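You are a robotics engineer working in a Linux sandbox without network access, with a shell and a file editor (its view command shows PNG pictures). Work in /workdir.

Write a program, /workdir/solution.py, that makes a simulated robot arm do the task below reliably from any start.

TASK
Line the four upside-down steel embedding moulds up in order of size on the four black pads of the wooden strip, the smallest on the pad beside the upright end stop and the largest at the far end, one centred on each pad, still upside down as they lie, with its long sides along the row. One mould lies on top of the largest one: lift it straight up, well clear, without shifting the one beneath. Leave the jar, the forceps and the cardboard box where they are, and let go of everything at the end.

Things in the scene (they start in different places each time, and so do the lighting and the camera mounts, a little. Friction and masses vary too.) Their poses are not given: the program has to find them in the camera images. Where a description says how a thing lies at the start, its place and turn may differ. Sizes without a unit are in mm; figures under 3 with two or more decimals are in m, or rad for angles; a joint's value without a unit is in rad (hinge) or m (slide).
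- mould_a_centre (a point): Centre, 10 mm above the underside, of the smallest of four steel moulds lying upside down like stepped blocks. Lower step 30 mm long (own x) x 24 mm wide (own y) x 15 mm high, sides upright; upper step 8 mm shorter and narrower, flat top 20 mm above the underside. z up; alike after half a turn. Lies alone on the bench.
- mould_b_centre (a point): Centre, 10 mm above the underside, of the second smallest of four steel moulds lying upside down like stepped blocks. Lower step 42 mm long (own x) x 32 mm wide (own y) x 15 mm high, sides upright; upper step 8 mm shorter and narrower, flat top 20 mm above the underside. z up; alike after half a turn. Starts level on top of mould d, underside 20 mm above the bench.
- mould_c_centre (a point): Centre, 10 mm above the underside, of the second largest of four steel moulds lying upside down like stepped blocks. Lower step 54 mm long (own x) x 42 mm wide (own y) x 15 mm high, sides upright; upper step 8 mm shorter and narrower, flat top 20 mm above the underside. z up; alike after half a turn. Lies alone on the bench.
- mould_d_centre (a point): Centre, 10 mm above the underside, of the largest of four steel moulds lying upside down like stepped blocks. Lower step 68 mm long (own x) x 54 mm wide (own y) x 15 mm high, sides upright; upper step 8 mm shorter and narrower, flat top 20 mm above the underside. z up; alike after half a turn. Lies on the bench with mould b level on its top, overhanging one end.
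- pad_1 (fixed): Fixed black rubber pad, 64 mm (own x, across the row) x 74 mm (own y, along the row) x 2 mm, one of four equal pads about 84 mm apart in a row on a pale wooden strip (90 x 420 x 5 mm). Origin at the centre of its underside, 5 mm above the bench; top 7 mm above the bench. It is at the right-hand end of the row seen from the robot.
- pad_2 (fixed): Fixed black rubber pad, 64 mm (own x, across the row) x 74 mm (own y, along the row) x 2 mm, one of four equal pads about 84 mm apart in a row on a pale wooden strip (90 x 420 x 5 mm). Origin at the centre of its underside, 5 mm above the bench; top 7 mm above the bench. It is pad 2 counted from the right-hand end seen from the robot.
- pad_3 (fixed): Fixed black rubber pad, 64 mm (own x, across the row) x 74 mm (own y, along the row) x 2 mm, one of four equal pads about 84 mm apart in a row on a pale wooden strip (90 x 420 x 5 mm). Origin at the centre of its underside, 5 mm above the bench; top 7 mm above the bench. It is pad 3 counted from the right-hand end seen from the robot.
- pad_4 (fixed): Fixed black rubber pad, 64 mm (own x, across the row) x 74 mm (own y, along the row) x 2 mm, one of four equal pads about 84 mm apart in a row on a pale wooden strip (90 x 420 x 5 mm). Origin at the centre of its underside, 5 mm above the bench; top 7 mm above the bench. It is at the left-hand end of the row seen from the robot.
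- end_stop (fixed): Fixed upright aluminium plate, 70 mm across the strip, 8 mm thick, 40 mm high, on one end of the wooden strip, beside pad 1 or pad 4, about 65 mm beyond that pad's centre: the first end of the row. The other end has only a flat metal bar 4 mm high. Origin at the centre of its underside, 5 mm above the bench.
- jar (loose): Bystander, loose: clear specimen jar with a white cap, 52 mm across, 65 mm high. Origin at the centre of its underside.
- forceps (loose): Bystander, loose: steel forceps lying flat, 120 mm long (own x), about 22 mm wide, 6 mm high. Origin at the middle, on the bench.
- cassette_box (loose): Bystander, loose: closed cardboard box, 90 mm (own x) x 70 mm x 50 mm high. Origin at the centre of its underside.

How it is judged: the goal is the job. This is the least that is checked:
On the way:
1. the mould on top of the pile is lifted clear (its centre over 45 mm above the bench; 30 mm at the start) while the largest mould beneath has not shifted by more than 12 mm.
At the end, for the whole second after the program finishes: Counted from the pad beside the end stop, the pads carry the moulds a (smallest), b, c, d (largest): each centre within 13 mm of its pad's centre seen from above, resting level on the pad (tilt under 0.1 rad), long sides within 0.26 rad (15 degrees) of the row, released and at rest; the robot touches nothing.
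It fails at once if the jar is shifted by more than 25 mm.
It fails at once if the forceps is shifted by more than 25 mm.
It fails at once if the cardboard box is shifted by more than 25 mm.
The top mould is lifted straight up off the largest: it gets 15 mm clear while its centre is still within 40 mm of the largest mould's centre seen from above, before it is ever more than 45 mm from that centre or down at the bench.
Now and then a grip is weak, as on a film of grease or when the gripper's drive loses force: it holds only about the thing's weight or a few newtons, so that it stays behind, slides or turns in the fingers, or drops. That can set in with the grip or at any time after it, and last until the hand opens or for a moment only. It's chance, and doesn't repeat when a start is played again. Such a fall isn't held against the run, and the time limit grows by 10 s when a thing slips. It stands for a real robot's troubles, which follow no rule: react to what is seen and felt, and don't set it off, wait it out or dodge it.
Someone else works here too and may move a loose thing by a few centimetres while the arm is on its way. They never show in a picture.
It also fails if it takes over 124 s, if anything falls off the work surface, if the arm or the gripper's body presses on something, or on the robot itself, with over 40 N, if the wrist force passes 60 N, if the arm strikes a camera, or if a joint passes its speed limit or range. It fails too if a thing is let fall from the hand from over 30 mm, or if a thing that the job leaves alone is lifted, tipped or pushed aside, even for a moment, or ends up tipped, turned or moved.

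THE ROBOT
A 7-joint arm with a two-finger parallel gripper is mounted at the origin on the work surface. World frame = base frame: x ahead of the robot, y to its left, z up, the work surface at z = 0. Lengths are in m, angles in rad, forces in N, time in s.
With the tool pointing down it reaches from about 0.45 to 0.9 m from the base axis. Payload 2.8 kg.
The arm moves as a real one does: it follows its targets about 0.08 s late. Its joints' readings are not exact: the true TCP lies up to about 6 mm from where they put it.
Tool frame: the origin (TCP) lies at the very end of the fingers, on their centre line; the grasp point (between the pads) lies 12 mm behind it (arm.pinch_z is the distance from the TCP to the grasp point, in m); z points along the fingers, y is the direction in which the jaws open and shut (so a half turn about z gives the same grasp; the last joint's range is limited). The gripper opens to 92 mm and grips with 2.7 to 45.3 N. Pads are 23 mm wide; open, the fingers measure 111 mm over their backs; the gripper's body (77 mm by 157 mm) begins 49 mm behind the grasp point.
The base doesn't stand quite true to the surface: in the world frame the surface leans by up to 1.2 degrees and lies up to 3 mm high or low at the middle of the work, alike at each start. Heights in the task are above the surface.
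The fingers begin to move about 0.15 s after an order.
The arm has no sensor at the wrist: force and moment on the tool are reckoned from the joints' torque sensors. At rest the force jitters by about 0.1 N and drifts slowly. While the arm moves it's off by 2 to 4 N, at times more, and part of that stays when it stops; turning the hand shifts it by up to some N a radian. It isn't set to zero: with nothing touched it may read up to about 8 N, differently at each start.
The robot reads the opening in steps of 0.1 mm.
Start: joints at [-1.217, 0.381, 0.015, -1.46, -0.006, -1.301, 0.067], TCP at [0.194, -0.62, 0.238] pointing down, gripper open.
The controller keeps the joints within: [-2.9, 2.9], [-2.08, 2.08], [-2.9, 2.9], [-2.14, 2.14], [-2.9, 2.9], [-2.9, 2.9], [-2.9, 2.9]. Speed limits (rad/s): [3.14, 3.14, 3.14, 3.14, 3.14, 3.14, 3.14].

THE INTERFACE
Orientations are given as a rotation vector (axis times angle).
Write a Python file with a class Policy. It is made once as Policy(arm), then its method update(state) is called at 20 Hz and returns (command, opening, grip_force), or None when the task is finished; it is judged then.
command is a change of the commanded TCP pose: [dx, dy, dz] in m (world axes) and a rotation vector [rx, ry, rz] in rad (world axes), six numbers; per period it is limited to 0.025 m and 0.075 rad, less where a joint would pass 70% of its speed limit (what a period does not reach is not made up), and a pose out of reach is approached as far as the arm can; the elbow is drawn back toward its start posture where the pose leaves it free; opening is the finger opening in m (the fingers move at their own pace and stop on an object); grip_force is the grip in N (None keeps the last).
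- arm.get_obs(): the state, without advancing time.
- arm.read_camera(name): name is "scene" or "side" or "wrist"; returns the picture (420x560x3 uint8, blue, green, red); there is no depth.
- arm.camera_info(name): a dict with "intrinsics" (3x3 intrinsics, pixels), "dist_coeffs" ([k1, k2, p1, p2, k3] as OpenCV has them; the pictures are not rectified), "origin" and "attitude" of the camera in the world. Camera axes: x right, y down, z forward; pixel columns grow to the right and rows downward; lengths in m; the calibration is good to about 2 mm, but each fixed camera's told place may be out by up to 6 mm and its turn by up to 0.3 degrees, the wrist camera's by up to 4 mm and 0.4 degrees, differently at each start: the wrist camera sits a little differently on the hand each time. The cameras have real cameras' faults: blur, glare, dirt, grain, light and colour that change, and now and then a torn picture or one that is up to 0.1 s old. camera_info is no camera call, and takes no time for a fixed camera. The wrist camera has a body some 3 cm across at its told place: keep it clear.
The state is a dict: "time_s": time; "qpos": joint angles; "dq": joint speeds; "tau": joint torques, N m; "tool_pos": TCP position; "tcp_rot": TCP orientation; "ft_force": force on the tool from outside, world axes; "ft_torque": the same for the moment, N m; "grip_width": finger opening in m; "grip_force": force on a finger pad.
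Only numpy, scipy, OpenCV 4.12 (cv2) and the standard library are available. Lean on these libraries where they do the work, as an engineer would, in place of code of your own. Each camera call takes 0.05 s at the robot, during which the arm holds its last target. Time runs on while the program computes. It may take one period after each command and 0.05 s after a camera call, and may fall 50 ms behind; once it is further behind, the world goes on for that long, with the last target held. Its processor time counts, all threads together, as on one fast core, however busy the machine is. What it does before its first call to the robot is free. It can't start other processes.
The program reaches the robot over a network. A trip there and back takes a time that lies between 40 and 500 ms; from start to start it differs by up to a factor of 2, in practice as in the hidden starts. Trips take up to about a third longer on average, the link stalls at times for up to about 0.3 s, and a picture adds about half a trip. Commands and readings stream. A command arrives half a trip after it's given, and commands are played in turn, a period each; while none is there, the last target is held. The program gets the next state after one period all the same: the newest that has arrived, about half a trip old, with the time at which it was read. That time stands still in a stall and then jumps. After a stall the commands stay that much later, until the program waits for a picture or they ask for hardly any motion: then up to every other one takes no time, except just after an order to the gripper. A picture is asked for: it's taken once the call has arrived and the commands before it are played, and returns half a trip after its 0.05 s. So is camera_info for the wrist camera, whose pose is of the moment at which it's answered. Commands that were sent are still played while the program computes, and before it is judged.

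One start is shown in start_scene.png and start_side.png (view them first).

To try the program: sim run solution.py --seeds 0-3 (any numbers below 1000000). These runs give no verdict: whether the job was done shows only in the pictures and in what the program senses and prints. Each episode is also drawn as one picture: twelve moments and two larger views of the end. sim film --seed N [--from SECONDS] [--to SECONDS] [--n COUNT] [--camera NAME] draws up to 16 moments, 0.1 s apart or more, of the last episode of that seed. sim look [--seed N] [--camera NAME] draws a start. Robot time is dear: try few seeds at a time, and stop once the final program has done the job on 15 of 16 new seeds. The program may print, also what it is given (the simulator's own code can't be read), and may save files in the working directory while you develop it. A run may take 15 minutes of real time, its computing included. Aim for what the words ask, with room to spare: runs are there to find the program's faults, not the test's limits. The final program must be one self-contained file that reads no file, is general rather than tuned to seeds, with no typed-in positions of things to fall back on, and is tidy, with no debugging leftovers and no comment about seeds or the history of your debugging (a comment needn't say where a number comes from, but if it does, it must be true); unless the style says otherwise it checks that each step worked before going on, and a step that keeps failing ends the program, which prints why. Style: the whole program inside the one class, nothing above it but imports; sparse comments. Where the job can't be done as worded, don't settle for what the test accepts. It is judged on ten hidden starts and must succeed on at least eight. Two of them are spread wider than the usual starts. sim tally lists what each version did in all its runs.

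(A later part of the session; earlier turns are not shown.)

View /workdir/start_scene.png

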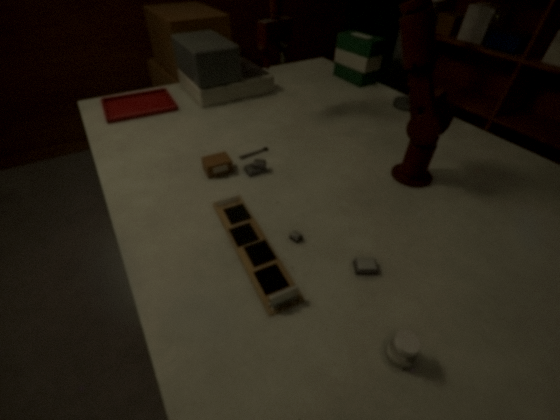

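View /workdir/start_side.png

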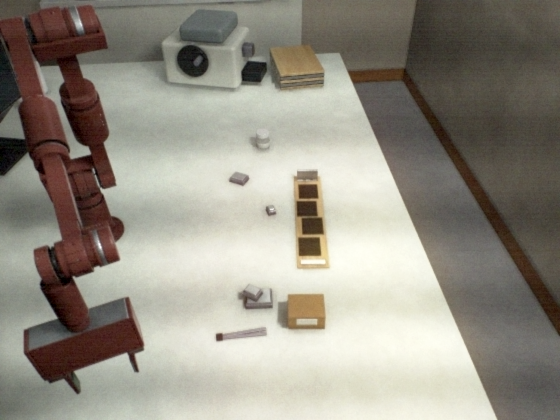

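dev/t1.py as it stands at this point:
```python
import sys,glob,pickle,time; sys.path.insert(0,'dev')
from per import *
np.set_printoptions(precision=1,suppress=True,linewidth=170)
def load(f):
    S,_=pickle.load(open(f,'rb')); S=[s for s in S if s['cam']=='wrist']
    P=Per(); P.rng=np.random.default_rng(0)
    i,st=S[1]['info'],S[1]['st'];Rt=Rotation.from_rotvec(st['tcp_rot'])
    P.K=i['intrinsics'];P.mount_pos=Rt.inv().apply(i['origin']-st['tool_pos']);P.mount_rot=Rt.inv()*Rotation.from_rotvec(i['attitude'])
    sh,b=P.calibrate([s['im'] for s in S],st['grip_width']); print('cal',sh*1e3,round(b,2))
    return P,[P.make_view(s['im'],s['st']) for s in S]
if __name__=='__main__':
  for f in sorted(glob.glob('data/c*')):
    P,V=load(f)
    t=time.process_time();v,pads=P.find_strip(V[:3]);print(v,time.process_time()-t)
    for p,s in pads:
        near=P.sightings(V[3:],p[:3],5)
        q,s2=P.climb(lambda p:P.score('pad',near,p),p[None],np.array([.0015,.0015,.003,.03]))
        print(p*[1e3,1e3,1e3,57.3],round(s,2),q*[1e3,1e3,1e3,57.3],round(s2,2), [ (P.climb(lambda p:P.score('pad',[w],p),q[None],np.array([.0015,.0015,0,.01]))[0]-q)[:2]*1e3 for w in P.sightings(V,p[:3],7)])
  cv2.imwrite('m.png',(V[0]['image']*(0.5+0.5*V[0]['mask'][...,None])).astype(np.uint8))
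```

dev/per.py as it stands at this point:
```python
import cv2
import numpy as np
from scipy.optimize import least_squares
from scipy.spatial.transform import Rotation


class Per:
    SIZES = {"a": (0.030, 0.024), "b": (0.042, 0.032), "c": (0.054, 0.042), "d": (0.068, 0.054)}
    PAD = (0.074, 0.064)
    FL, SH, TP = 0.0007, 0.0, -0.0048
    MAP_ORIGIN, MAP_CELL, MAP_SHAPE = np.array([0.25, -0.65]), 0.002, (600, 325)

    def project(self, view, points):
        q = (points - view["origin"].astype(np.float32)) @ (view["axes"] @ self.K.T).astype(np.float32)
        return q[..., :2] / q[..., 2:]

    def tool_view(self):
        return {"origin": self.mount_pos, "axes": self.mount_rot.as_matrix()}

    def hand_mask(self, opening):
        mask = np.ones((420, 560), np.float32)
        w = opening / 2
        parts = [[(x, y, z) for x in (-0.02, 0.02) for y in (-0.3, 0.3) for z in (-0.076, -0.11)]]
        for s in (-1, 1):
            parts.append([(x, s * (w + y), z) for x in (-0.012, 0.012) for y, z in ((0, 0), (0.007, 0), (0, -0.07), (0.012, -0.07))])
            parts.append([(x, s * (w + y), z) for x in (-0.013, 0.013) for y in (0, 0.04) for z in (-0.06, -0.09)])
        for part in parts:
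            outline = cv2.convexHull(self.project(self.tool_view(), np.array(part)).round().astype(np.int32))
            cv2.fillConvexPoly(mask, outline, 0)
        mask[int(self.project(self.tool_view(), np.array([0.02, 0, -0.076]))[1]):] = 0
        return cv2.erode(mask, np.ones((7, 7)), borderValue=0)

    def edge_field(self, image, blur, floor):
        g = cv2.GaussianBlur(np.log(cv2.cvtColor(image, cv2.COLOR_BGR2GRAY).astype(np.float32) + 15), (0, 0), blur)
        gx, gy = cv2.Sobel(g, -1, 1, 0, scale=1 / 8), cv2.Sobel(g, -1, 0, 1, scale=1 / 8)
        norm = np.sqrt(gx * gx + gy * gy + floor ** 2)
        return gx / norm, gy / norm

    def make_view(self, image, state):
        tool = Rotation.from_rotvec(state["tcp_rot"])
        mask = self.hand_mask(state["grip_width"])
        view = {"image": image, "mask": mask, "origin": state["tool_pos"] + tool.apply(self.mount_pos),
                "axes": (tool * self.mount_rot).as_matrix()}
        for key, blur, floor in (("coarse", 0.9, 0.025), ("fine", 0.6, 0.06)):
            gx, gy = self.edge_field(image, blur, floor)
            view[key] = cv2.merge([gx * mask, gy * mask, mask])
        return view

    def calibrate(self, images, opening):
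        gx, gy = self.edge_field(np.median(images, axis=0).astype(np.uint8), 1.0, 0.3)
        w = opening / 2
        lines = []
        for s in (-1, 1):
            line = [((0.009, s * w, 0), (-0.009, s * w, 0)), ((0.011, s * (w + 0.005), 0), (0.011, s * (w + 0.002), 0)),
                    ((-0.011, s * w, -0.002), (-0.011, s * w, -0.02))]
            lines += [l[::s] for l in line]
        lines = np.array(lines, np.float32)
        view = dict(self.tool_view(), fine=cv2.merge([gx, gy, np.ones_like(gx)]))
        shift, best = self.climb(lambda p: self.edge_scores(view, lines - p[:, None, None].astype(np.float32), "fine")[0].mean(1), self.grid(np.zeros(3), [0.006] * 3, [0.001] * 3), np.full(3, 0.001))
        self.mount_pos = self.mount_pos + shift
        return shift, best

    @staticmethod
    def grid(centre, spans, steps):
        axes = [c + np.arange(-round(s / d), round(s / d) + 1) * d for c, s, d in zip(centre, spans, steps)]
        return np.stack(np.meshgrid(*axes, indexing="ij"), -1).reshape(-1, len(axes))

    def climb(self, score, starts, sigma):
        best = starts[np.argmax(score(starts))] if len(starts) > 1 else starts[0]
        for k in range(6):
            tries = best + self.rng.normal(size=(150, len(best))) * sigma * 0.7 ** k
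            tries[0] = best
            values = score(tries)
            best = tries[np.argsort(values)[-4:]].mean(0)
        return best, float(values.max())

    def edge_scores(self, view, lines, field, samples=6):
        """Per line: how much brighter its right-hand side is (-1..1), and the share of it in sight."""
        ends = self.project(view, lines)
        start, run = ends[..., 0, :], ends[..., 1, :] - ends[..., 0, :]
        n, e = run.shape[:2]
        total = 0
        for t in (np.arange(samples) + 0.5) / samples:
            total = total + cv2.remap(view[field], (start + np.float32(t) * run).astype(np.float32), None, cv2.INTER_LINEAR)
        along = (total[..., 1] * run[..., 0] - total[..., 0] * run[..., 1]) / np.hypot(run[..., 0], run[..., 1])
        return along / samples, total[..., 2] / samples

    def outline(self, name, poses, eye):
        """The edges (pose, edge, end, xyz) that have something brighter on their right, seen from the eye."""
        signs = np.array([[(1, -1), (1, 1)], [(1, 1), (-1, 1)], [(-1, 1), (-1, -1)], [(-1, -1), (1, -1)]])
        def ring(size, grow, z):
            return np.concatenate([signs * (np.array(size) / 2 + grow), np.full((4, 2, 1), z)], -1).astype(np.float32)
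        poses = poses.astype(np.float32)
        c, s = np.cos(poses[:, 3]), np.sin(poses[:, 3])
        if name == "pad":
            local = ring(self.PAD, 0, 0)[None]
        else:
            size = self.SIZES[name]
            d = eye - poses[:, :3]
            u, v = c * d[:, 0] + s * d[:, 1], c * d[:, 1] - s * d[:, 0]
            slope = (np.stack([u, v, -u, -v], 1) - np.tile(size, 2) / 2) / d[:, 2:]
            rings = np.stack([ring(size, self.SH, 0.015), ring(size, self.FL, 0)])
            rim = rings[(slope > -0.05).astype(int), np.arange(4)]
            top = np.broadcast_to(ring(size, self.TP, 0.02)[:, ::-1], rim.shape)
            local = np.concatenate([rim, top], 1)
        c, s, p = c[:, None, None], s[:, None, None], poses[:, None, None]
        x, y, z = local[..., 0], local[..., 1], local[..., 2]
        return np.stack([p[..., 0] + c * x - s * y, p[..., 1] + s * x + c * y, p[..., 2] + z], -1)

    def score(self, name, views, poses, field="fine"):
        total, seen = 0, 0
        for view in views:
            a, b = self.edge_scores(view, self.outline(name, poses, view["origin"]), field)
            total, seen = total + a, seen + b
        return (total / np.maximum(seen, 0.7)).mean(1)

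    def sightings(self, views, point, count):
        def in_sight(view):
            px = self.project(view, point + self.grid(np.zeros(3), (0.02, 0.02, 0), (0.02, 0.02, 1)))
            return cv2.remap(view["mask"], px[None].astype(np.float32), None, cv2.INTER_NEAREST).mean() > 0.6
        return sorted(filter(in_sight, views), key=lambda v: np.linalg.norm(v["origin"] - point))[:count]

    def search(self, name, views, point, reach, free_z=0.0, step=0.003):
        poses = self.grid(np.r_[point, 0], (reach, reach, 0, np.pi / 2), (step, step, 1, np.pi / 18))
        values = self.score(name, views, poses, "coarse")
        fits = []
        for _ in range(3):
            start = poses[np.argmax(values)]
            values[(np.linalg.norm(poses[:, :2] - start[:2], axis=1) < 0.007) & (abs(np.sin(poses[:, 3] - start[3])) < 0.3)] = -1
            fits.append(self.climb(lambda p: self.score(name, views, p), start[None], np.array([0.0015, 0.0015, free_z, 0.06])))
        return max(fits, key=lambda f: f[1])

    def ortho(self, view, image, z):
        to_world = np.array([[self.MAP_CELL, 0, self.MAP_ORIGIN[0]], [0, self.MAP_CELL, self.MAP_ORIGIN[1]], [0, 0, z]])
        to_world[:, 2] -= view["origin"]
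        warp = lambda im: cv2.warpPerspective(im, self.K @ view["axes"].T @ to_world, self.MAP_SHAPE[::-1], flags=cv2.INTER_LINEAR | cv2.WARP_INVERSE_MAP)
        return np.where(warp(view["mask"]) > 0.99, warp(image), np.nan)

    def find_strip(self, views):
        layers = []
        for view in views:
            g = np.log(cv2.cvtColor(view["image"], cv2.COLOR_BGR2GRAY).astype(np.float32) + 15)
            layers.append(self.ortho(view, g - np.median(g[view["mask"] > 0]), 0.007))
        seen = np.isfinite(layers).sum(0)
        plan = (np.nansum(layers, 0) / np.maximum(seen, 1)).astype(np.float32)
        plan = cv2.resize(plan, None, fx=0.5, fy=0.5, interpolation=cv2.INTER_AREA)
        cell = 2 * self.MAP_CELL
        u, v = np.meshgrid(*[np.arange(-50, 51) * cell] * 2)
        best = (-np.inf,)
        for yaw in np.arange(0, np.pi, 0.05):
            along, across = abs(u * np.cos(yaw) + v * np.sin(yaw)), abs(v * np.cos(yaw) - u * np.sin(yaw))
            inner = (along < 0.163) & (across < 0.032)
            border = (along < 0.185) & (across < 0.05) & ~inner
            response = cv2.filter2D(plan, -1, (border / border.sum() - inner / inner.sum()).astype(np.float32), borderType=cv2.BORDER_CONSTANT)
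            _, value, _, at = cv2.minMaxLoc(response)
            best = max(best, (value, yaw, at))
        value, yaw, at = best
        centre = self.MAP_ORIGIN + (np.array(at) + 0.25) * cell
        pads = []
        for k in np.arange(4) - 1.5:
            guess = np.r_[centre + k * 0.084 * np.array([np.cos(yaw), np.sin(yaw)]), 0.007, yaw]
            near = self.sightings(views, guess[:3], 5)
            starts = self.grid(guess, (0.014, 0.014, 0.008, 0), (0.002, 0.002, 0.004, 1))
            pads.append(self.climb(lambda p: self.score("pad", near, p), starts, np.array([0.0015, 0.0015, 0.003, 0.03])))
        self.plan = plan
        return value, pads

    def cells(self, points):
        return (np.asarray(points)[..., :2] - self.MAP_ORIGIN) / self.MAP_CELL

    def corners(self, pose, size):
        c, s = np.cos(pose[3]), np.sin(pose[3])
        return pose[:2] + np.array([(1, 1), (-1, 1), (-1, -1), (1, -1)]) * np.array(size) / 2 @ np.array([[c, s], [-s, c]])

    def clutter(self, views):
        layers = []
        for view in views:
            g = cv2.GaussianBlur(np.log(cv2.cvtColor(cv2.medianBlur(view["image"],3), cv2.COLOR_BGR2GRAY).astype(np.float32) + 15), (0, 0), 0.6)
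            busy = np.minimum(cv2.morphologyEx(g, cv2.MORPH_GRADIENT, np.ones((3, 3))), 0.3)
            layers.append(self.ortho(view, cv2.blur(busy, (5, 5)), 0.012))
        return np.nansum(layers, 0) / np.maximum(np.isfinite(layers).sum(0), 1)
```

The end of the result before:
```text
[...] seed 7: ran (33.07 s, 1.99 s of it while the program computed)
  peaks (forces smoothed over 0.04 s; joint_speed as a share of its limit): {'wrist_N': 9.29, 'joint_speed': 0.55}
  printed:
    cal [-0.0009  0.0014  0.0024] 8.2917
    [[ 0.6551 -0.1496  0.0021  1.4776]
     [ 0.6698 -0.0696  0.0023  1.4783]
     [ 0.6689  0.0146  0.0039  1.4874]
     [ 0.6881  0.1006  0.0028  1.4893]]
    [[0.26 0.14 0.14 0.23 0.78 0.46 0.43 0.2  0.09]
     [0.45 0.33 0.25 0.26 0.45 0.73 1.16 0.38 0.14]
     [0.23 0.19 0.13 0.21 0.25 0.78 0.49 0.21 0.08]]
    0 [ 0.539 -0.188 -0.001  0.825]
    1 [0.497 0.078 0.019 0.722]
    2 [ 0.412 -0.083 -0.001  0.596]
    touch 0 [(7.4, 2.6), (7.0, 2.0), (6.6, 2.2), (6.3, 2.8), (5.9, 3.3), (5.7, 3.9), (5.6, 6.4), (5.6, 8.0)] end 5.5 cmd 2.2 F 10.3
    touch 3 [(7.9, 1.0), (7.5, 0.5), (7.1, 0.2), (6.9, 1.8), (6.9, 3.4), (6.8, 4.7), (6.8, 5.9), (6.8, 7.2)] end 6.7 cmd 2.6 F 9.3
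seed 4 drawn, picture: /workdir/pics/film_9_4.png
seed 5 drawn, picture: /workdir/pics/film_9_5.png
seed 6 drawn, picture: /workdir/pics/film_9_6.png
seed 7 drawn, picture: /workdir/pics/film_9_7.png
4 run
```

```bash
cd /workdir; cat > dev/t3.py <<'E'
from t1 import *
def load2(f):
    S,_=pickle.load(open(f,'rb'))
    P=Per(); P.rng=np.random.default_rng(0)
    i,st=S[1]['info'],S[1]['st'];Rt=Rotation.from_rotvec(st['tcp_rot'])
    P.K=i['intrinsics'];P.mount_pos=Rt.inv().apply(i['origin']-st['tool_pos']);P.mount_rot=Rt.inv()*Rotation.from_rotvec(i['attitude'])
    sh,b=P.calibrate([s['im'] for s in S[:6]],st['grip_width']); print('cal',sh*1e3,round(b,2))
    return P,[dict(P.make_view(s['im'],s['st']),tag=s['tag'],touch=s.get('touch'),st=s['st']) for s in S]
if __name__=='__main__':
  T=[]
  for f in sorted(glob.glob('data/d*')):
    P,V=load2(f)
    v,pads=P.find_strip(V[:6])
    for k in (0,3):
        p=pads[k][0]; W=[v for v in V if v['tag']==('pad',k)]
        print(' pad',p*[1e3,1e3,1e3,57.3],'touch',W[1]['touch']*1e3)
        for vs in [[w] for w in P.sightings(V[:6],p[:3],6)]+[[W[0]],[W[1]],W]:
            q,s=P.climb(lambda p:P.score('pad',vs,p),P.grid(p,(.006,.006,.012,0),(.001,.001,.002,1)),np.array([.001,.001,.002,.02]))
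            print('    ',vs[0]['origin']*1e3,len(vs),q*[1e3,1e3,1e3,57.3],round(s,2))
    T.append(np.hstack([v['image'][:330] for v in (V[6],V[9],V[-1])]))
  cv2.imwrite('m.png',np.vstack(T))
E
python3 dev/t3.py
```

View /workdir/m.png

```text
cal [-4.2 -0.8  0.4] 0.74
 pad [ 655.1 -157.     2.2   85.5] touch [ 655.1 -158.4    7.4]
     [663.4 -66.8 424.1] 1 [ 654.4 -156.8    0.3   85.7] 0.99
     [536.  -17.4 423.9] 1 [ 654.9 -157.7    3.9   85.4] 0.99
     [ 480.9 -241.2  424.3] 1 [ 655.1 -157.2    1.6   85.3] 0.99
     [ 564.8 -357.3  424. ] 1 [ 655.2 -157.     2.8   85.2] 0.99
     [630.5 208.4 424.5] 1 [ 654.9 -154.9    3.    86.3] 0.99
     [480.  231.7 424.1] 1 [ 654.1 -156.8    6.8   86.1] 0.99
     [ 720.5 -176.8  266.6] 1 [ 656.1 -151.8    1.5   86.6] 0.98
     [ 719.8 -179.2  195.7] 1 [ 655.6 -154.2    2.7   87.5] 0.89
     [ 720.5 -176.8  266.6] 2 [ 655.8 -152.7    3.4   85.8] 0.98
 pad [680.1  95.7   2.   86.1] touch [679.7  94.5   9.5]
     [630.5 208.4 424.5] 1 [678.5  98.4   2.6  85.8] 0.99
     [663.4 -66.8 424.1] 1 [679.3  96.2   4.7  85.9] 0.99
     [536.  -17.4 423.9] 1 [680.2  95.3   2.2  86.1] 0.99
     [480.  231.7 424.1] 1 [679.3  94.1   6.5  86. ] 0.98
     [ 480.9 -241.2  424.3] 1 [678.1  91.5   6.   85.7] 0.99
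     [ 564.8 -357.3  424. ] 1 [681.2  98.7  -2.1  85.7] 0.73
     [744.9  73.  266.3] 1 [678.8  97.5   5.6  85.6] 0.97
     [745.   73.6 195.8] 1 [678.9  98.3   5.5  87.3] 0.89
     [744.9  73.  266.3] 2 [679.   98.2   5.6  86.1] 0.98
cal [-1.3 -0.9  4.8] 0.66
 pad [685.5 -75.4   1.2  87.5] touch [685.4 -76.7   7.9]
     [666.4 -66.7 419.7] 1 [685.2 -75.3   0.8  87.4] 0.99
     [539.  -17.1 419.5] 1 [688.1 -78.1  -9.7  88.2] 0.77
     [ 483.7 -242.1  419.9] 1 [685.4 -75.1   1.1  87. ] 0.99
     [633.3 209.4 420.2] 1 [685.8 -72.1   4.   88. ] 0.99
     [ 568.4 -357.2  419.7] 1 [684.7 -76.4   3.5  87.1] 0.99
     [482.7 232.9 419.7] 1 [684.  -73.5   9.1  87.6] 0.99
     [755.4 -92.6 260.4] 1 [687.5 -72.1   6.7  87.9] 0.92
     [754.  -95.4 189.6] 1 [686.2 -73.8   5.2  87.9] 0.86
     [755.4 -92.6 260.4] 2 [686.8 -72.8   5.   87.5] 0.88
 pad [682.2 176.2   1.4  88.4] touch [682.1 174.9  10.3]
     [633.3 209.4 420.2] 1 [680.9 177.5   1.5  88.1] 0.99
     [482.7 232.9 419.7] 1 [686.6 170.2  -7.9  88.8] 0.64
     [539.  -17.1 419.5] 1 [682.2 174.8   1.4  88.2] 0.97
     [666.4 -66.7 419.7] 1 [680.6 173.3   7.3  87.4] 0.99
     [750.4 156.8 261.6] 1 [682.3 174.4   7.7  87.5] 0.94
     [750.9 156.3 190.8] 1 [682.  175.7   6.9  87.5] 0.87
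     [750.4 156.8 261.6] 2 [682.  175.    6.9  87.5] 0.93
cal [-0.9  1.4  2.3] 0.58
 pad [ 655.1 -149.8    2.    84.8] touch [ 654.6 -150.9    7.6]
     [666.6 -69.2 422.2] 1 [ 654.9 -149.8    1.3   85.2] 0.99
     [539.4 -19.4 422. ] 1 [ 655.7 -150.     3.5   85. ] 0.99
     [ 483.4 -244.4  422.5] 1 [ 653.9 -149.1    2.4   84.8] 0.98
     [ 567.2 -360.2  422.2] 1 [ 653.8 -149.1    1.3   84.7] 0.98
     [634.3 206.9 422.7] 1 [ 657.2 -147.1    4.9   85.5] 0.99
     [483.9 230.8 422.2] 1 [ 656.  -147.8    8.9   85.3] 0.99
     [ 724.2 -172.7  264.5] 1 [ 655.4 -145.     2.6   85.2] 0.99
     [ 722.8 -175.3  192.8] 1 [ 656.3 -147.     4.8   85.7] 0.9
     [ 724.2 -172.7  264.5] 2 [ 656.1 -145.9    4.2   85. ] 0.98
 pad [688.2 100.6   3.   85.3] touch [687.6  99.3   9.5]
     [634.3 206.9 422.7] 1 [688.8 103.5   5.7  85.8] 0.98
     [666.6 -69.2 422.2] 1 [688.2 100.9   4.1  84.8] 0.98
     [539.4 -19.4 422. ] 1 [688.2  99.8   5.3  85.2] 0.74
     [483.9 230.8 422.2] 1 [692.2  97.5   1.7  84.2] 0.89
     [ 483.4 -244.4  422.5] 1 [687.6 101.8  -0.   85.1] 0.98
     [755.5  75.8 265.4] 1 [689.2 101.9   6.   85. ] 0.99
     [756.   75.  194.7] 1 [689.8 102.8   6.2  85. ] 0.9
     [755.5  75.8 265.4] 2 [689.3 102.3   6.   85.2] 0.98
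cal [-2.   0.1 -1.1] 0.71
 pad [642.7 -98.8   0.9  82.6] touch [ 642.6 -100.1    7.8]
     [665.6 -67.8 425.6] 1 [642.  -99.    0.9  82.4] 0.99
     [538.4 -18.  425.6] 1 [ 643.  -100.     2.    82.5] 0.99
     [ 482.7 -242.9  425.8] 1 [641.5 -98.7   2.5  81.9] 0.99
     [ 566.6 -358.8  425.6] 1 [641.5 -98.4   1.5  81.9] 0.99
     [632.8 208.3 426.1] 1 [643.8 -97.3   2.1  83. ] 0.99
     [482.4 231.6 425.6] 1 [643.  -97.9   7.7  82.7] 0.99
     [ 709.6 -125.2  266.1] 1 [643.  -96.6   3.7  82.6] 0.98
     [ 708.4 -125.6  195.4] 1 [642.9 -97.2   3.8  82.8] 0.9
     [ 709.6 -125.2  266.1] 2 [642.9 -96.8   3.4  82.6] 0.99
 pad [682.5 156.    3.9  83. ] touch [682.  154.8  10.1]
     [632.8 208.3 426.1] 1 [682.1 158.4   0.6  82.8] 0.99
     [482.4 231.6 425.6] 1 [685.5 153.    0.7  82.5] 0.73
     [665.6 -67.8 425.6] 1 [681.7 155.4   4.7  82.2] 0.99
     [538.4 -18.  425.6] 1 [682.9 155.5   1.5  82.9] 0.99
     [748.1 129.4 269.8] 1 [681.7 155.8   4.6  82.8] 0.99
     [748.4 129.4 199.2] 1 [682.5 156.8   6.4  82.9] 0.91
     [748.1 129.4 269.8] 2 [682.1 156.3   5.7  82.8] 0.99
```

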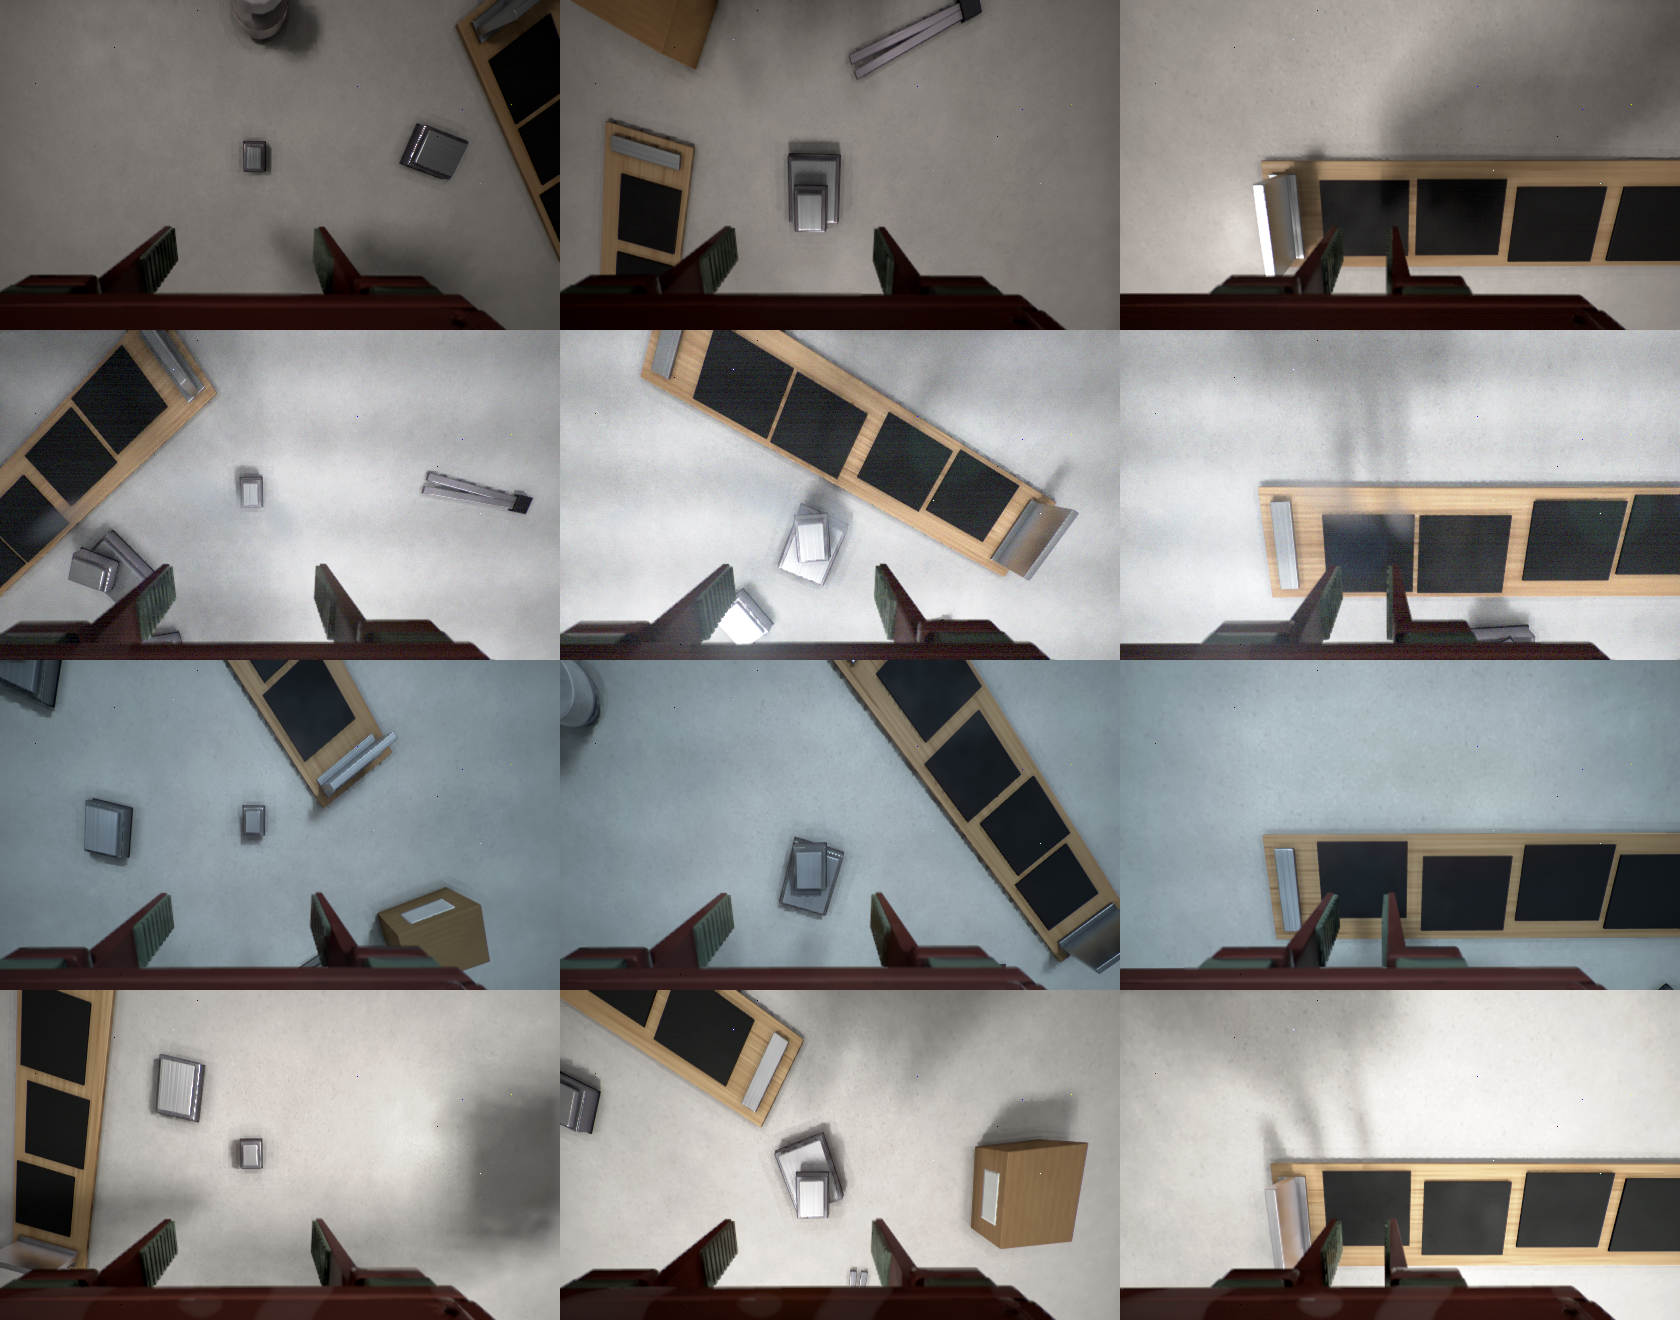

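```bash
cd /workdir; sed -i 's/        w = opening \/ 2\n        lines/X/' dev/per.py; python3 - <<'E'
s=open('dev/per.py').read()
s=s.replace("        w = opening / 2\n        lines = []","        w = opening / 2 + 0.0009\n        lines = []")
open('dev/per.py','w').write(s)
E
cat > dev/t4.py <<'E'
from t3 import *
T=[];prof={};G=[]
signs = np.array([[(1, -1), (1, 1)], [(1, 1), (-1, 1)], [(-1, 1), (-1, -1)], [(-1, -1), (1, -1)]])
offs=np.arange(-9,5.1,.5)*1e-3
def draw(P,v,nm,p,R=55):
    L=P.project(v,P.outline(nm,p[None],v['origin']))[0]; c=L.mean((0,1)).round()
    im=cv2.resize(cv2.getRectSubPix(v['image'],(2*R+1,2*R+1),tuple(map(float,c))),(277,277),interpolation=cv2.INTER_CUBIC);k=277/(2*R+1)
    for l in L:
        q=((l-c+R+.5)*k-.5); 
        for t in np.linspace(0,1,7): cv2.circle(im,tuple((q[0]*t+q[1]*(1-t)).round().astype(int)),1,(0,0,255),-1)
    return im
if __name__=='__main__':
  for f in sorted(glob.glob('data/d*')):
    P,V=load2(f); row=[]
    for j,nm,z in ((0,'a',0),(1,'b',.02),(1,'d',0),(2,'c',0)):
        W=[v for v in V if v['tag']==('close',j)]; p0=np.r_[W[1]['st']['tool_pos'][:2],z]
        p,s=P.search(nm,W,p0,0.03,0.002,0.002)
        print(nm,p*[1e3,1e3,1e3,57.3],round(s,2),[round(P.search(nm,[w],p0,0.03,0,0.002)[1],2) for w in W]); row.append(draw(P,W[1],nm,p))
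        G.append((f,nm,p))
        if nm=='d': continue
        c,s=np.cos(p[3]),np.sin(p[3]);M=np.array([[c,s,0],[-s,c,0],[0,0,1]])
        for v in W:
            d=M@(v['origin']-p[:3]); slope=(np.array([d[0],d[1],-d[0],-d[1]])-np.tile(P.SIZES[nm],2)/2)/d[2]
            for zz in (0,.015,.02):
                L=np.array([np.concatenate([signs*(np.array(P.SIZES[nm])/2+o),np.full((4,2,1),zz)],-1)@M+p[:3] for o in offs])
                a,b=P.edge_scores(v,L.astype(np.float32),'fine')
                for k in range(4): prof.setdefault((int(np.digitize(slope[k],[-.22,0,.1])),zz),[]).append(a[:,k])
    T.append(np.hstack(row))
  cv2.imwrite('m.png',np.vstack(T)); pickle.dump(G,open('data/gt.pkl','wb'))
  np.set_printoptions(linewidth=250); print('            ',' '.join('%4.1f'%(o*1e3) for o in offs))
  for k in sorted(prof): print('%d %.3f %3d '%(*k,len(prof[k])),' '.join('%4d'%(x*100) for x in np.mean(prof[k],0)))
E
python3 dev/t4.py
```

View /workdir/m.png

```text
cal [-2.8 -0.6 -2.8] 0.73
a [410.4 229.2   4.   47.7] 0.91 [0.87, 0.9]
b [ 481.2 -207.4   26.3  -79.5] 0.73 [0.74, 0.71]
d [ 482.  -221.7    3.1  -79.8] 0.66 [0.75, 0.63]
c [562.1  98.4   8.  -60.8] 0.78 [0.68, 0.63]
cal [ 0.  -0.6  1.7] 0.64
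a [ 536.  -122.5    0.2  -38.8] 0.74 [0.75, 0.78]
b [589.   62.4  25.1  27.6] 0.68 [0.57, 0.6]
d [574.5  57.8   5.6   0.7] 0.5 [0.4, 0.37]
c [463.3  99.1   6.1  60.7] 0.65 [0.48, 0.48]
cal [ 0.4  1.7 -0.8] 0.56
a [ 542.  -187.     1.3   46. ] 0.8 [0.85, 0.8]
b [500.3  79.9  25.6  41.4] 0.72 [0.67, 0.63]
d [486.7  69.1   5.6  25.7] 0.72 [0.62, 0.62]
c [416.2 -81.7   2.4  34.7] 0.85 [0.83, 0.8]
cal [-0.7  0.5 -4.2] 0.7
a [447.4  64.7   4.5 -79.8] 0.89 [0.88, 0.87]
b [ 553.5 -249.    25.3   23.5] 0.84 [0.8, 0.82]
d [ 565.9 -239.2    5.2   44.1] 0.69 [0.64, 0.67]
c [531.3  14.6   4.3 -92.1] 0.82 [0.73, 0.79]
             -9.0 -8.5 -8.0 -7.5 -7.0 -6.5 -6.0 -5.5 -5.0 -4.5 -4.0 -3.5 -3.0 -2.5 -2.0 -1.5 -1.0 -0.5  0.0  0.5  1.0  1.5  2.0  2.5  3.0  3.5  4.0  4.5  5.0
0 0.000  12     1    2    2    2    2    2    2    2    2    2    2    2    2    3    3    4    4    4    4    1   -3  -12  -26  -38  -44  -41  -30   -9   16
0 0.015  12     3    2    2    2    2    2    2    0   -8  -24  -48  -69  -79  -79  -61  -23   20   50   63   55   40   26   19   22   28   30   30   26   22
0 0.020  12     2    2    2    1   -6  -23  -50  -74  -85  -86  -69  -28   16   48   61   54   39   26   21   25   30   32   31   26   21   17   14   11    8
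1 0.000  48     2    1   -2   -6  -11  -15  -16  -16  -16  -19  -25  -34  -46  -56  -60  -58  -48  -37  -21    0   18   38   50   53   51   45   38   34   32
1 0.015  48    -1   -3   -2   -1   -3  -10  -24  -43  -64  -76  -79  -75  -68  -63  -54  -32    1   37   59   65   58   47   37   32   34   38   41   40   35
1 0.020  48    -2   -1    1    1   -5  -22  -48  -71  -83  -84  -78  -68  -60  -46  -22    6   34   54   59   54   45   38   35   37   40   41   39   33   26
2 0.000  24     0   -5  -17  -37  -58  -74  -82  -82  -73  -60  -43  -31  -38  -55  -65  -66  -45    0   49   78   87   84   74   63   53   46   43   38   33
2 0.015  24     2    1    0   -9  -25  -47  -70  -84  -90  -86  -71  -46  -29  -39  -58  -65  -64  -34   19   61   80   82   73   61   51   44   41   39   35
2 0.020  24     2    1    0   -4  -16  -36  -59  -77  -88  -88  -79  -57  -32  -33  -53  -61  -61  -40    7   51   74   79   73   61   52   45   40   37   34
3 0.000  12   -87  -86  -76  -60  -41  -23  -13   -6   -3    1    4   -8  -29  -53  -69  -67  -42    3   47   73   81   78   67   55   47   42   37   33   29
3 0.015  12    -1   -5  -16  -32  -52  -68  -81  -89  -86  -75  -56  -34  -17  -12  -10   -9   -7  -10  -24  -45  -60  -56  -33    4   40   60   64   60   53
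3 0.020  12    -2   -1   -1   -2  -10  -21  -38  -59  -75  -85  -84  -74  -56  -37  -20  -14  -12  -11   -7   -7  -16  -34  -48  -45  -25    3   33   54   58
```

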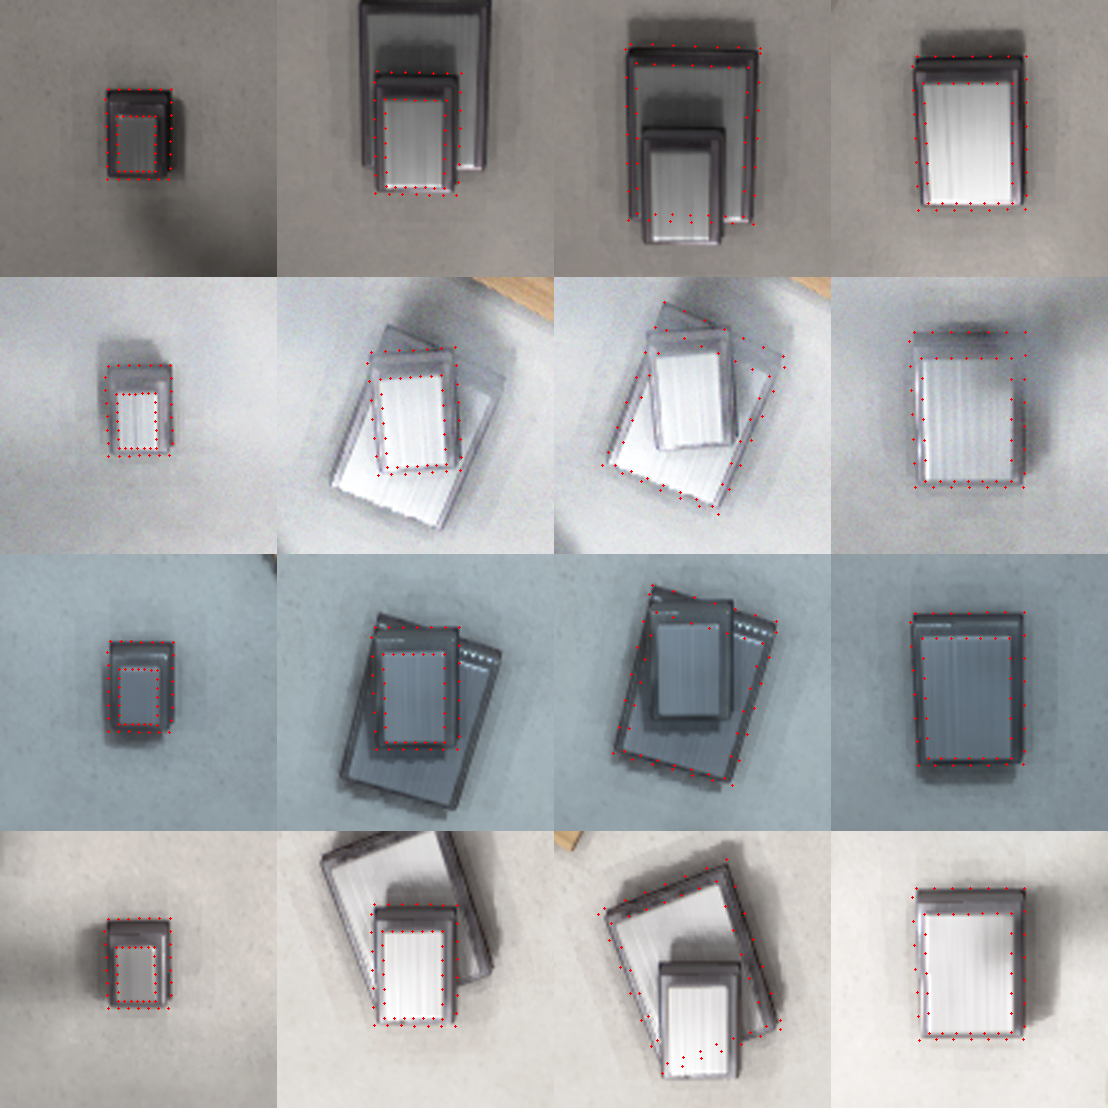

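```bash
cd /workdir; cat > dev/t5.py <<'E'
from t3 import *
for f in sorted(glob.glob('data/[cd]*')):
    P,V=(load2 if 'data/d' in f else load)(f)
    V=V[:6] if 'data/d' in f else V[:3]
    v,pads=P.find_strip(V); pads=np.array([p for p,_ in pads]); yaw=pads[:,3].mean(); e=np.array([np.cos(yaw),np.sin(yaw),0]); n=np.array([-e[1],e[0],0]); mid=pads.mean(0)[:3]
    out=[]
    for sg in (-1,1):
        c=mid+sg*e*0.191
        near=P.sightings(V,c,6)
        g=P.grid(np.zeros(2),(0.03,0.03),(0.002,0.002)); pts=c+g[:,:1]*e+g[:,1:]*n
        S=[]
        for v in near:
            px=P.project(v,pts)[None].astype(np.float32)
            im=np.log(cv2.GaussianBlur(v['image'],(0,0),1).astype(np.float32)+15); im-=np.median(im[v['mask']>0],axis=0)
            s=cv2.remap(im,px,None,1)[0]; s[cv2.remap(v['mask'],px,None,1)[0]<1]=np.nan; S.append(s)
        S=np.array(S); ch=S[...,2]-S[...,0]; gr=S.mean(-1)
        q=P.grid(np.zeros(2),(0.01,0.008),(0.001,0.002)); cs=c+q[:,:1]*e+q[:,1:]*n+[0,0,.038]
        L=np.array([[(.004,-.035),(.004,.035)],[(-.004,.035),(-.004,-.035)]]); L=cs[:,None,None]+L[...,:1]*e+L[...,1:]*n
        sc=[P.edge_scores(v,L.astype(np.float32),'fine',10) for v in near]
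        es=(sum(abs(a) for a,b in sc)/np.maximum(sum(b for a,b in sc),1)).mean(1).max()
        out.append((len(near),np.nanmean(np.nanstd(ch,0))*100,np.nanmean(np.nanstd(gr,0))*100,es*100))
    print(np.array(out).T.ravel(),[ (v['st']['qpos'][3].round(2).item(),np.hypot(*v['st']['tool_pos'][:2]).round(2).item()) for v in load2(f)[1][6:12:2]] if 'data/d' in f else '')
E
python3 dev/t5.py 2>&1| grep -v -e cal -e Warn -e var
```

```text
[ 3.   3.   5.4  3.2 15.2  5.4 68.8 29. ] 
[ 3.   3.   2.3  6.7 13.8 20.7 42.3 84. ] 
[ 3.   2.   6.8  3.3 14.7 17.  86.6 44.9] 
[ 3.   2.   6.6  5.8 14.9  6.7 77.6 42.9] 
[ 6.   4.   6.   7.7 22.9 13.8 36.7 65.1] [(-2.12, 0.43), (-1.87, 0.5), (-1.82, 0.56)]
[ 6.   3.   9.4  3.6 21.2  8.8 56.6 44.2] [(-1.9, 0.51), (-1.84, 0.55), (-2.08, 0.45)]
[ 6.   4.   9.   4.6 21.6  8.8 78.5 52.9] [(-1.82, 0.56), (-2.01, 0.47), (-2.13, 0.39)]
[ 6.   3.   5.5  5.3 15.4 13.  38.7 72.8] [(-2.05, 0.45), (-1.74, 0.58), (-1.92, 0.53)]
```

```bash
cd /workdir; cat > dev/t6.py <<'E'
import pickle,glob,numpy as np
from scipy.spatial.transform import Rotation as R
np.set_printoptions(precision=2,suppress=True,linewidth=170)
for f in sorted(glob.glob('data/d*'))[0:3:2]:
    S,L=pickle.load(open(f,'rb'))
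    for s in S:
        st=s['st'];print(s['tag'],'r %.3f z %.3f'%(np.hypot(*s['cmd'][:2]),s['cmd'][2]),(st['tool_pos']-s['cmd'])*1e3,R.from_rotvec(st['tcp_rot']).as_euler('xyz',degrees=True),st['qpos'],abs(st['dq']).max().round(2))
E
python3 dev/t6.py
```

```text
survey r 0.600 z 0.280 [-2.53 -3.6   1.38] [179.74  -0.1  -22.29] [-0.67  0.23  0.22 -1.57 -0.06 -1.35 -0.05] 0.01
survey r 0.470 z 0.280 [-0.73 -0.74  1.71] [179.85  -0.14 -17.99] [-0.52 -0.02  0.15 -1.85  0.   -1.31 -0.05] 0.03
survey r 0.470 z 0.280 [-0.68 -1.39  1.19] [179.8   -0.18   0.03] [-0.17 -0.04  0.25 -1.86  0.01 -1.31  0.08] 0.04
survey r 0.470 z 0.280 [-0.65 -1.38  1.39] [179.81  -0.15  20.07] [ 0.26 -0.05  0.32 -1.87  0.01 -1.31  0.23] 0.05
survey r 0.600 z 0.280 [-1.72  1.83  1.86] [179.84  -0.18  14.35] [ 0.25  0.23  0.21 -1.56 -0.05 -1.35  0.22] 0.04
survey r 0.600 z 0.280 [-0.42  0.78  1.4 ] [179.88  -0.17  -2.94] [ 0.    0.26 -0.02 -1.53  0.   -1.35  0.04] 0.01
('close', np.int64(0)) r 0.431 z 0.129 [-0.48 -1.77  1.64] [179.78  -0.14  48.28] [ 0.53  0.05  0.05 -2.12 -0.01 -0.97 -0.26] 0.02
('close', np.int64(0)) r 0.469 z 0.089 [-0.18 -1.21  1.59] [179.75  -0.24  48.3 ] [ 0.57  0.18  0.02 -2.07 -0.01 -0.89 -0.24] 0.02
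('close', np.int64(1)) r 0.500 z 0.149 [1.34 0.26 1.84] [179.85  -0.19 -77.94] [ 0.13  0.26 -0.44 -1.87  0.12 -1.04  1.  ] 0.04
('close', np.int64(1)) r 0.522 z 0.109 [1.16 0.17 1.09] [179.85  -0.18 -77.91] [-0.02  0.33 -0.36 -1.86  0.13 -0.97  0.92] 0.04
('close', np.int64(2)) r 0.558 z 0.129 [-0.53 -1.42  1.45] [179.8   -0.21 -60.61] [ 0.33  0.3  -0.02 -1.82  0.   -1.03  1.37] 0.01
('close', np.int64(2)) r 0.570 z 0.089 [-0.31 -1.21  1.31] [179.83  -0.16 -60.63] [ 0.27  0.37 -0.04 -1.82  0.01 -0.95  1.29] 0.01
('pad', 0) r 0.674 z 0.122 [0.08 0.93 1.94] [179.83  -0.22  -4.03] [-0.22  0.5   0.07 -1.54 -0.04 -1.1  -0.07] 0.01
('pad', 0) r 0.674 z 0.052 [-0.78 -1.29  1.18] [179.8   -0.12  -4.24] [-0.21  0.58  0.05 -1.59 -0.04 -0.98 -0.08] 0.0
('pad', 3) r 0.687 z 0.122 [-0.47 -1.82  1.7 ] [179.77  -0.2   -4.29] [ 0.15  0.52  0.08 -1.5  -0.05 -1.12  0.31] 0.01
('pad', 3) r 0.687 z 0.052 [-0.33 -1.25  1.18] [179.81  -0.21  -4.24] [ 0.16  0.6   0.06 -1.55 -0.04 -0.99  0.3 ] 0.0
survey r 0.600 z 0.280 [-2.33 -3.35  1.39] [179.73  -0.11 -22.25] [-0.67  0.23  0.22 -1.57 -0.06 -1.35 -0.05] 0.02
survey r 0.470 z 0.280 [-0.78 -0.85  1.69] [179.85  -0.13 -17.99] [-0.52 -0.02  0.15 -1.85  0.   -1.31 -0.05] 0.03
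survey r 0.470 z 0.280 [-0.58 -1.21  1.16] [179.81  -0.19   0.04] [-0.17 -0.04  0.25 -1.86  0.01 -1.31  0.08] 0.05
survey r 0.470 z 0.280 [-0.62 -1.37  1.39] [179.81  -0.16  20.07] [ 0.26 -0.05  0.32 -1.87  0.01 -1.31  0.23] 0.05
survey r 0.600 z 0.280 [-1.63  1.55  1.87] [179.82  -0.18  14.33] [ 0.25  0.23  0.21 -1.56 -0.05 -1.35  0.22] 0.06
survey r 0.600 z 0.280 [-0.37  0.78  1.42] [179.88  -0.18  -2.94] [ 0.    0.26 -0.02 -1.53  0.   -1.35  0.04] 0.01
('close', np.int64(0)) r 0.556 z 0.129 [ 0.09 -0.16  1.74] [179.83  -0.2   47.39] [-0.3   0.3  -0.03 -1.82  0.01 -1.02 -1.17] 0.03
('close', np.int64(0)) r 0.571 z 0.089 [-1.71 -0.39  0.57] [179.97  -0.06  47.36] [-0.25  0.37 -0.02 -1.82  0.01 -0.95 -1.1 ] 0.01
('close', np.int64(1)) r 0.470 z 0.149 [-0.56 -1.46  2.34] [179.75  -0.22  41.36] [ 0.15  0.1   0.05 -2.01 -0.01 -1.02 -0.52] 0.02
('close', np.int64(1)) r 0.503 z 0.109 [-0.11 -1.05  1.62] [179.73  -0.23  41.45] [ 0.21  0.21  0.03 -1.98 -0.01 -0.95 -0.48] 0.02
('close', np.int64(2)) r 0.394 z 0.129 [-0.44 -0.66  1.96] [179.84  -0.19  34.38] [ 0.28  0.04 -0.44 -2.13  0.02 -0.97 -0.78] 0.01
('close', np.int64(2)) r 0.421 z 0.089 [-0.43 -0.86  1.07] [179.78  -0.15  34.26] [ 0.28  0.17 -0.4  -2.11  0.08 -0.87 -0.77] 0.01
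('pad', 0) r 0.672 z 0.122 [0.94 0.95 1.5 ] [179.81  -0.18  -4.83] [ 0.05  0.58 -0.3  -1.47  0.18 -1.12 -0.2 ] 0.05
('pad', 0) r 0.672 z 0.052 [-0.58 -1.46 -0.06] [179.78  -0.09  -5.  ] [-0.02  0.63 -0.2  -1.54  0.14 -0.99 -0.18] 0.03
('pad', 3) r 0.695 z 0.123 [-0.56 -0.47  1.67] [179.83  -0.21  -5.  ] [ 0.19  0.55  0.02 -1.47 -0.02 -1.13  0.3 ] 0.0
('pad', 3) r 0.695 z 0.053 [-0.14 -1.25  0.94] [179.82  -0.21  -4.99] [ 0.19  0.62  0.02 -1.52 -0.02 -1.    0.3 ] 0.0
```

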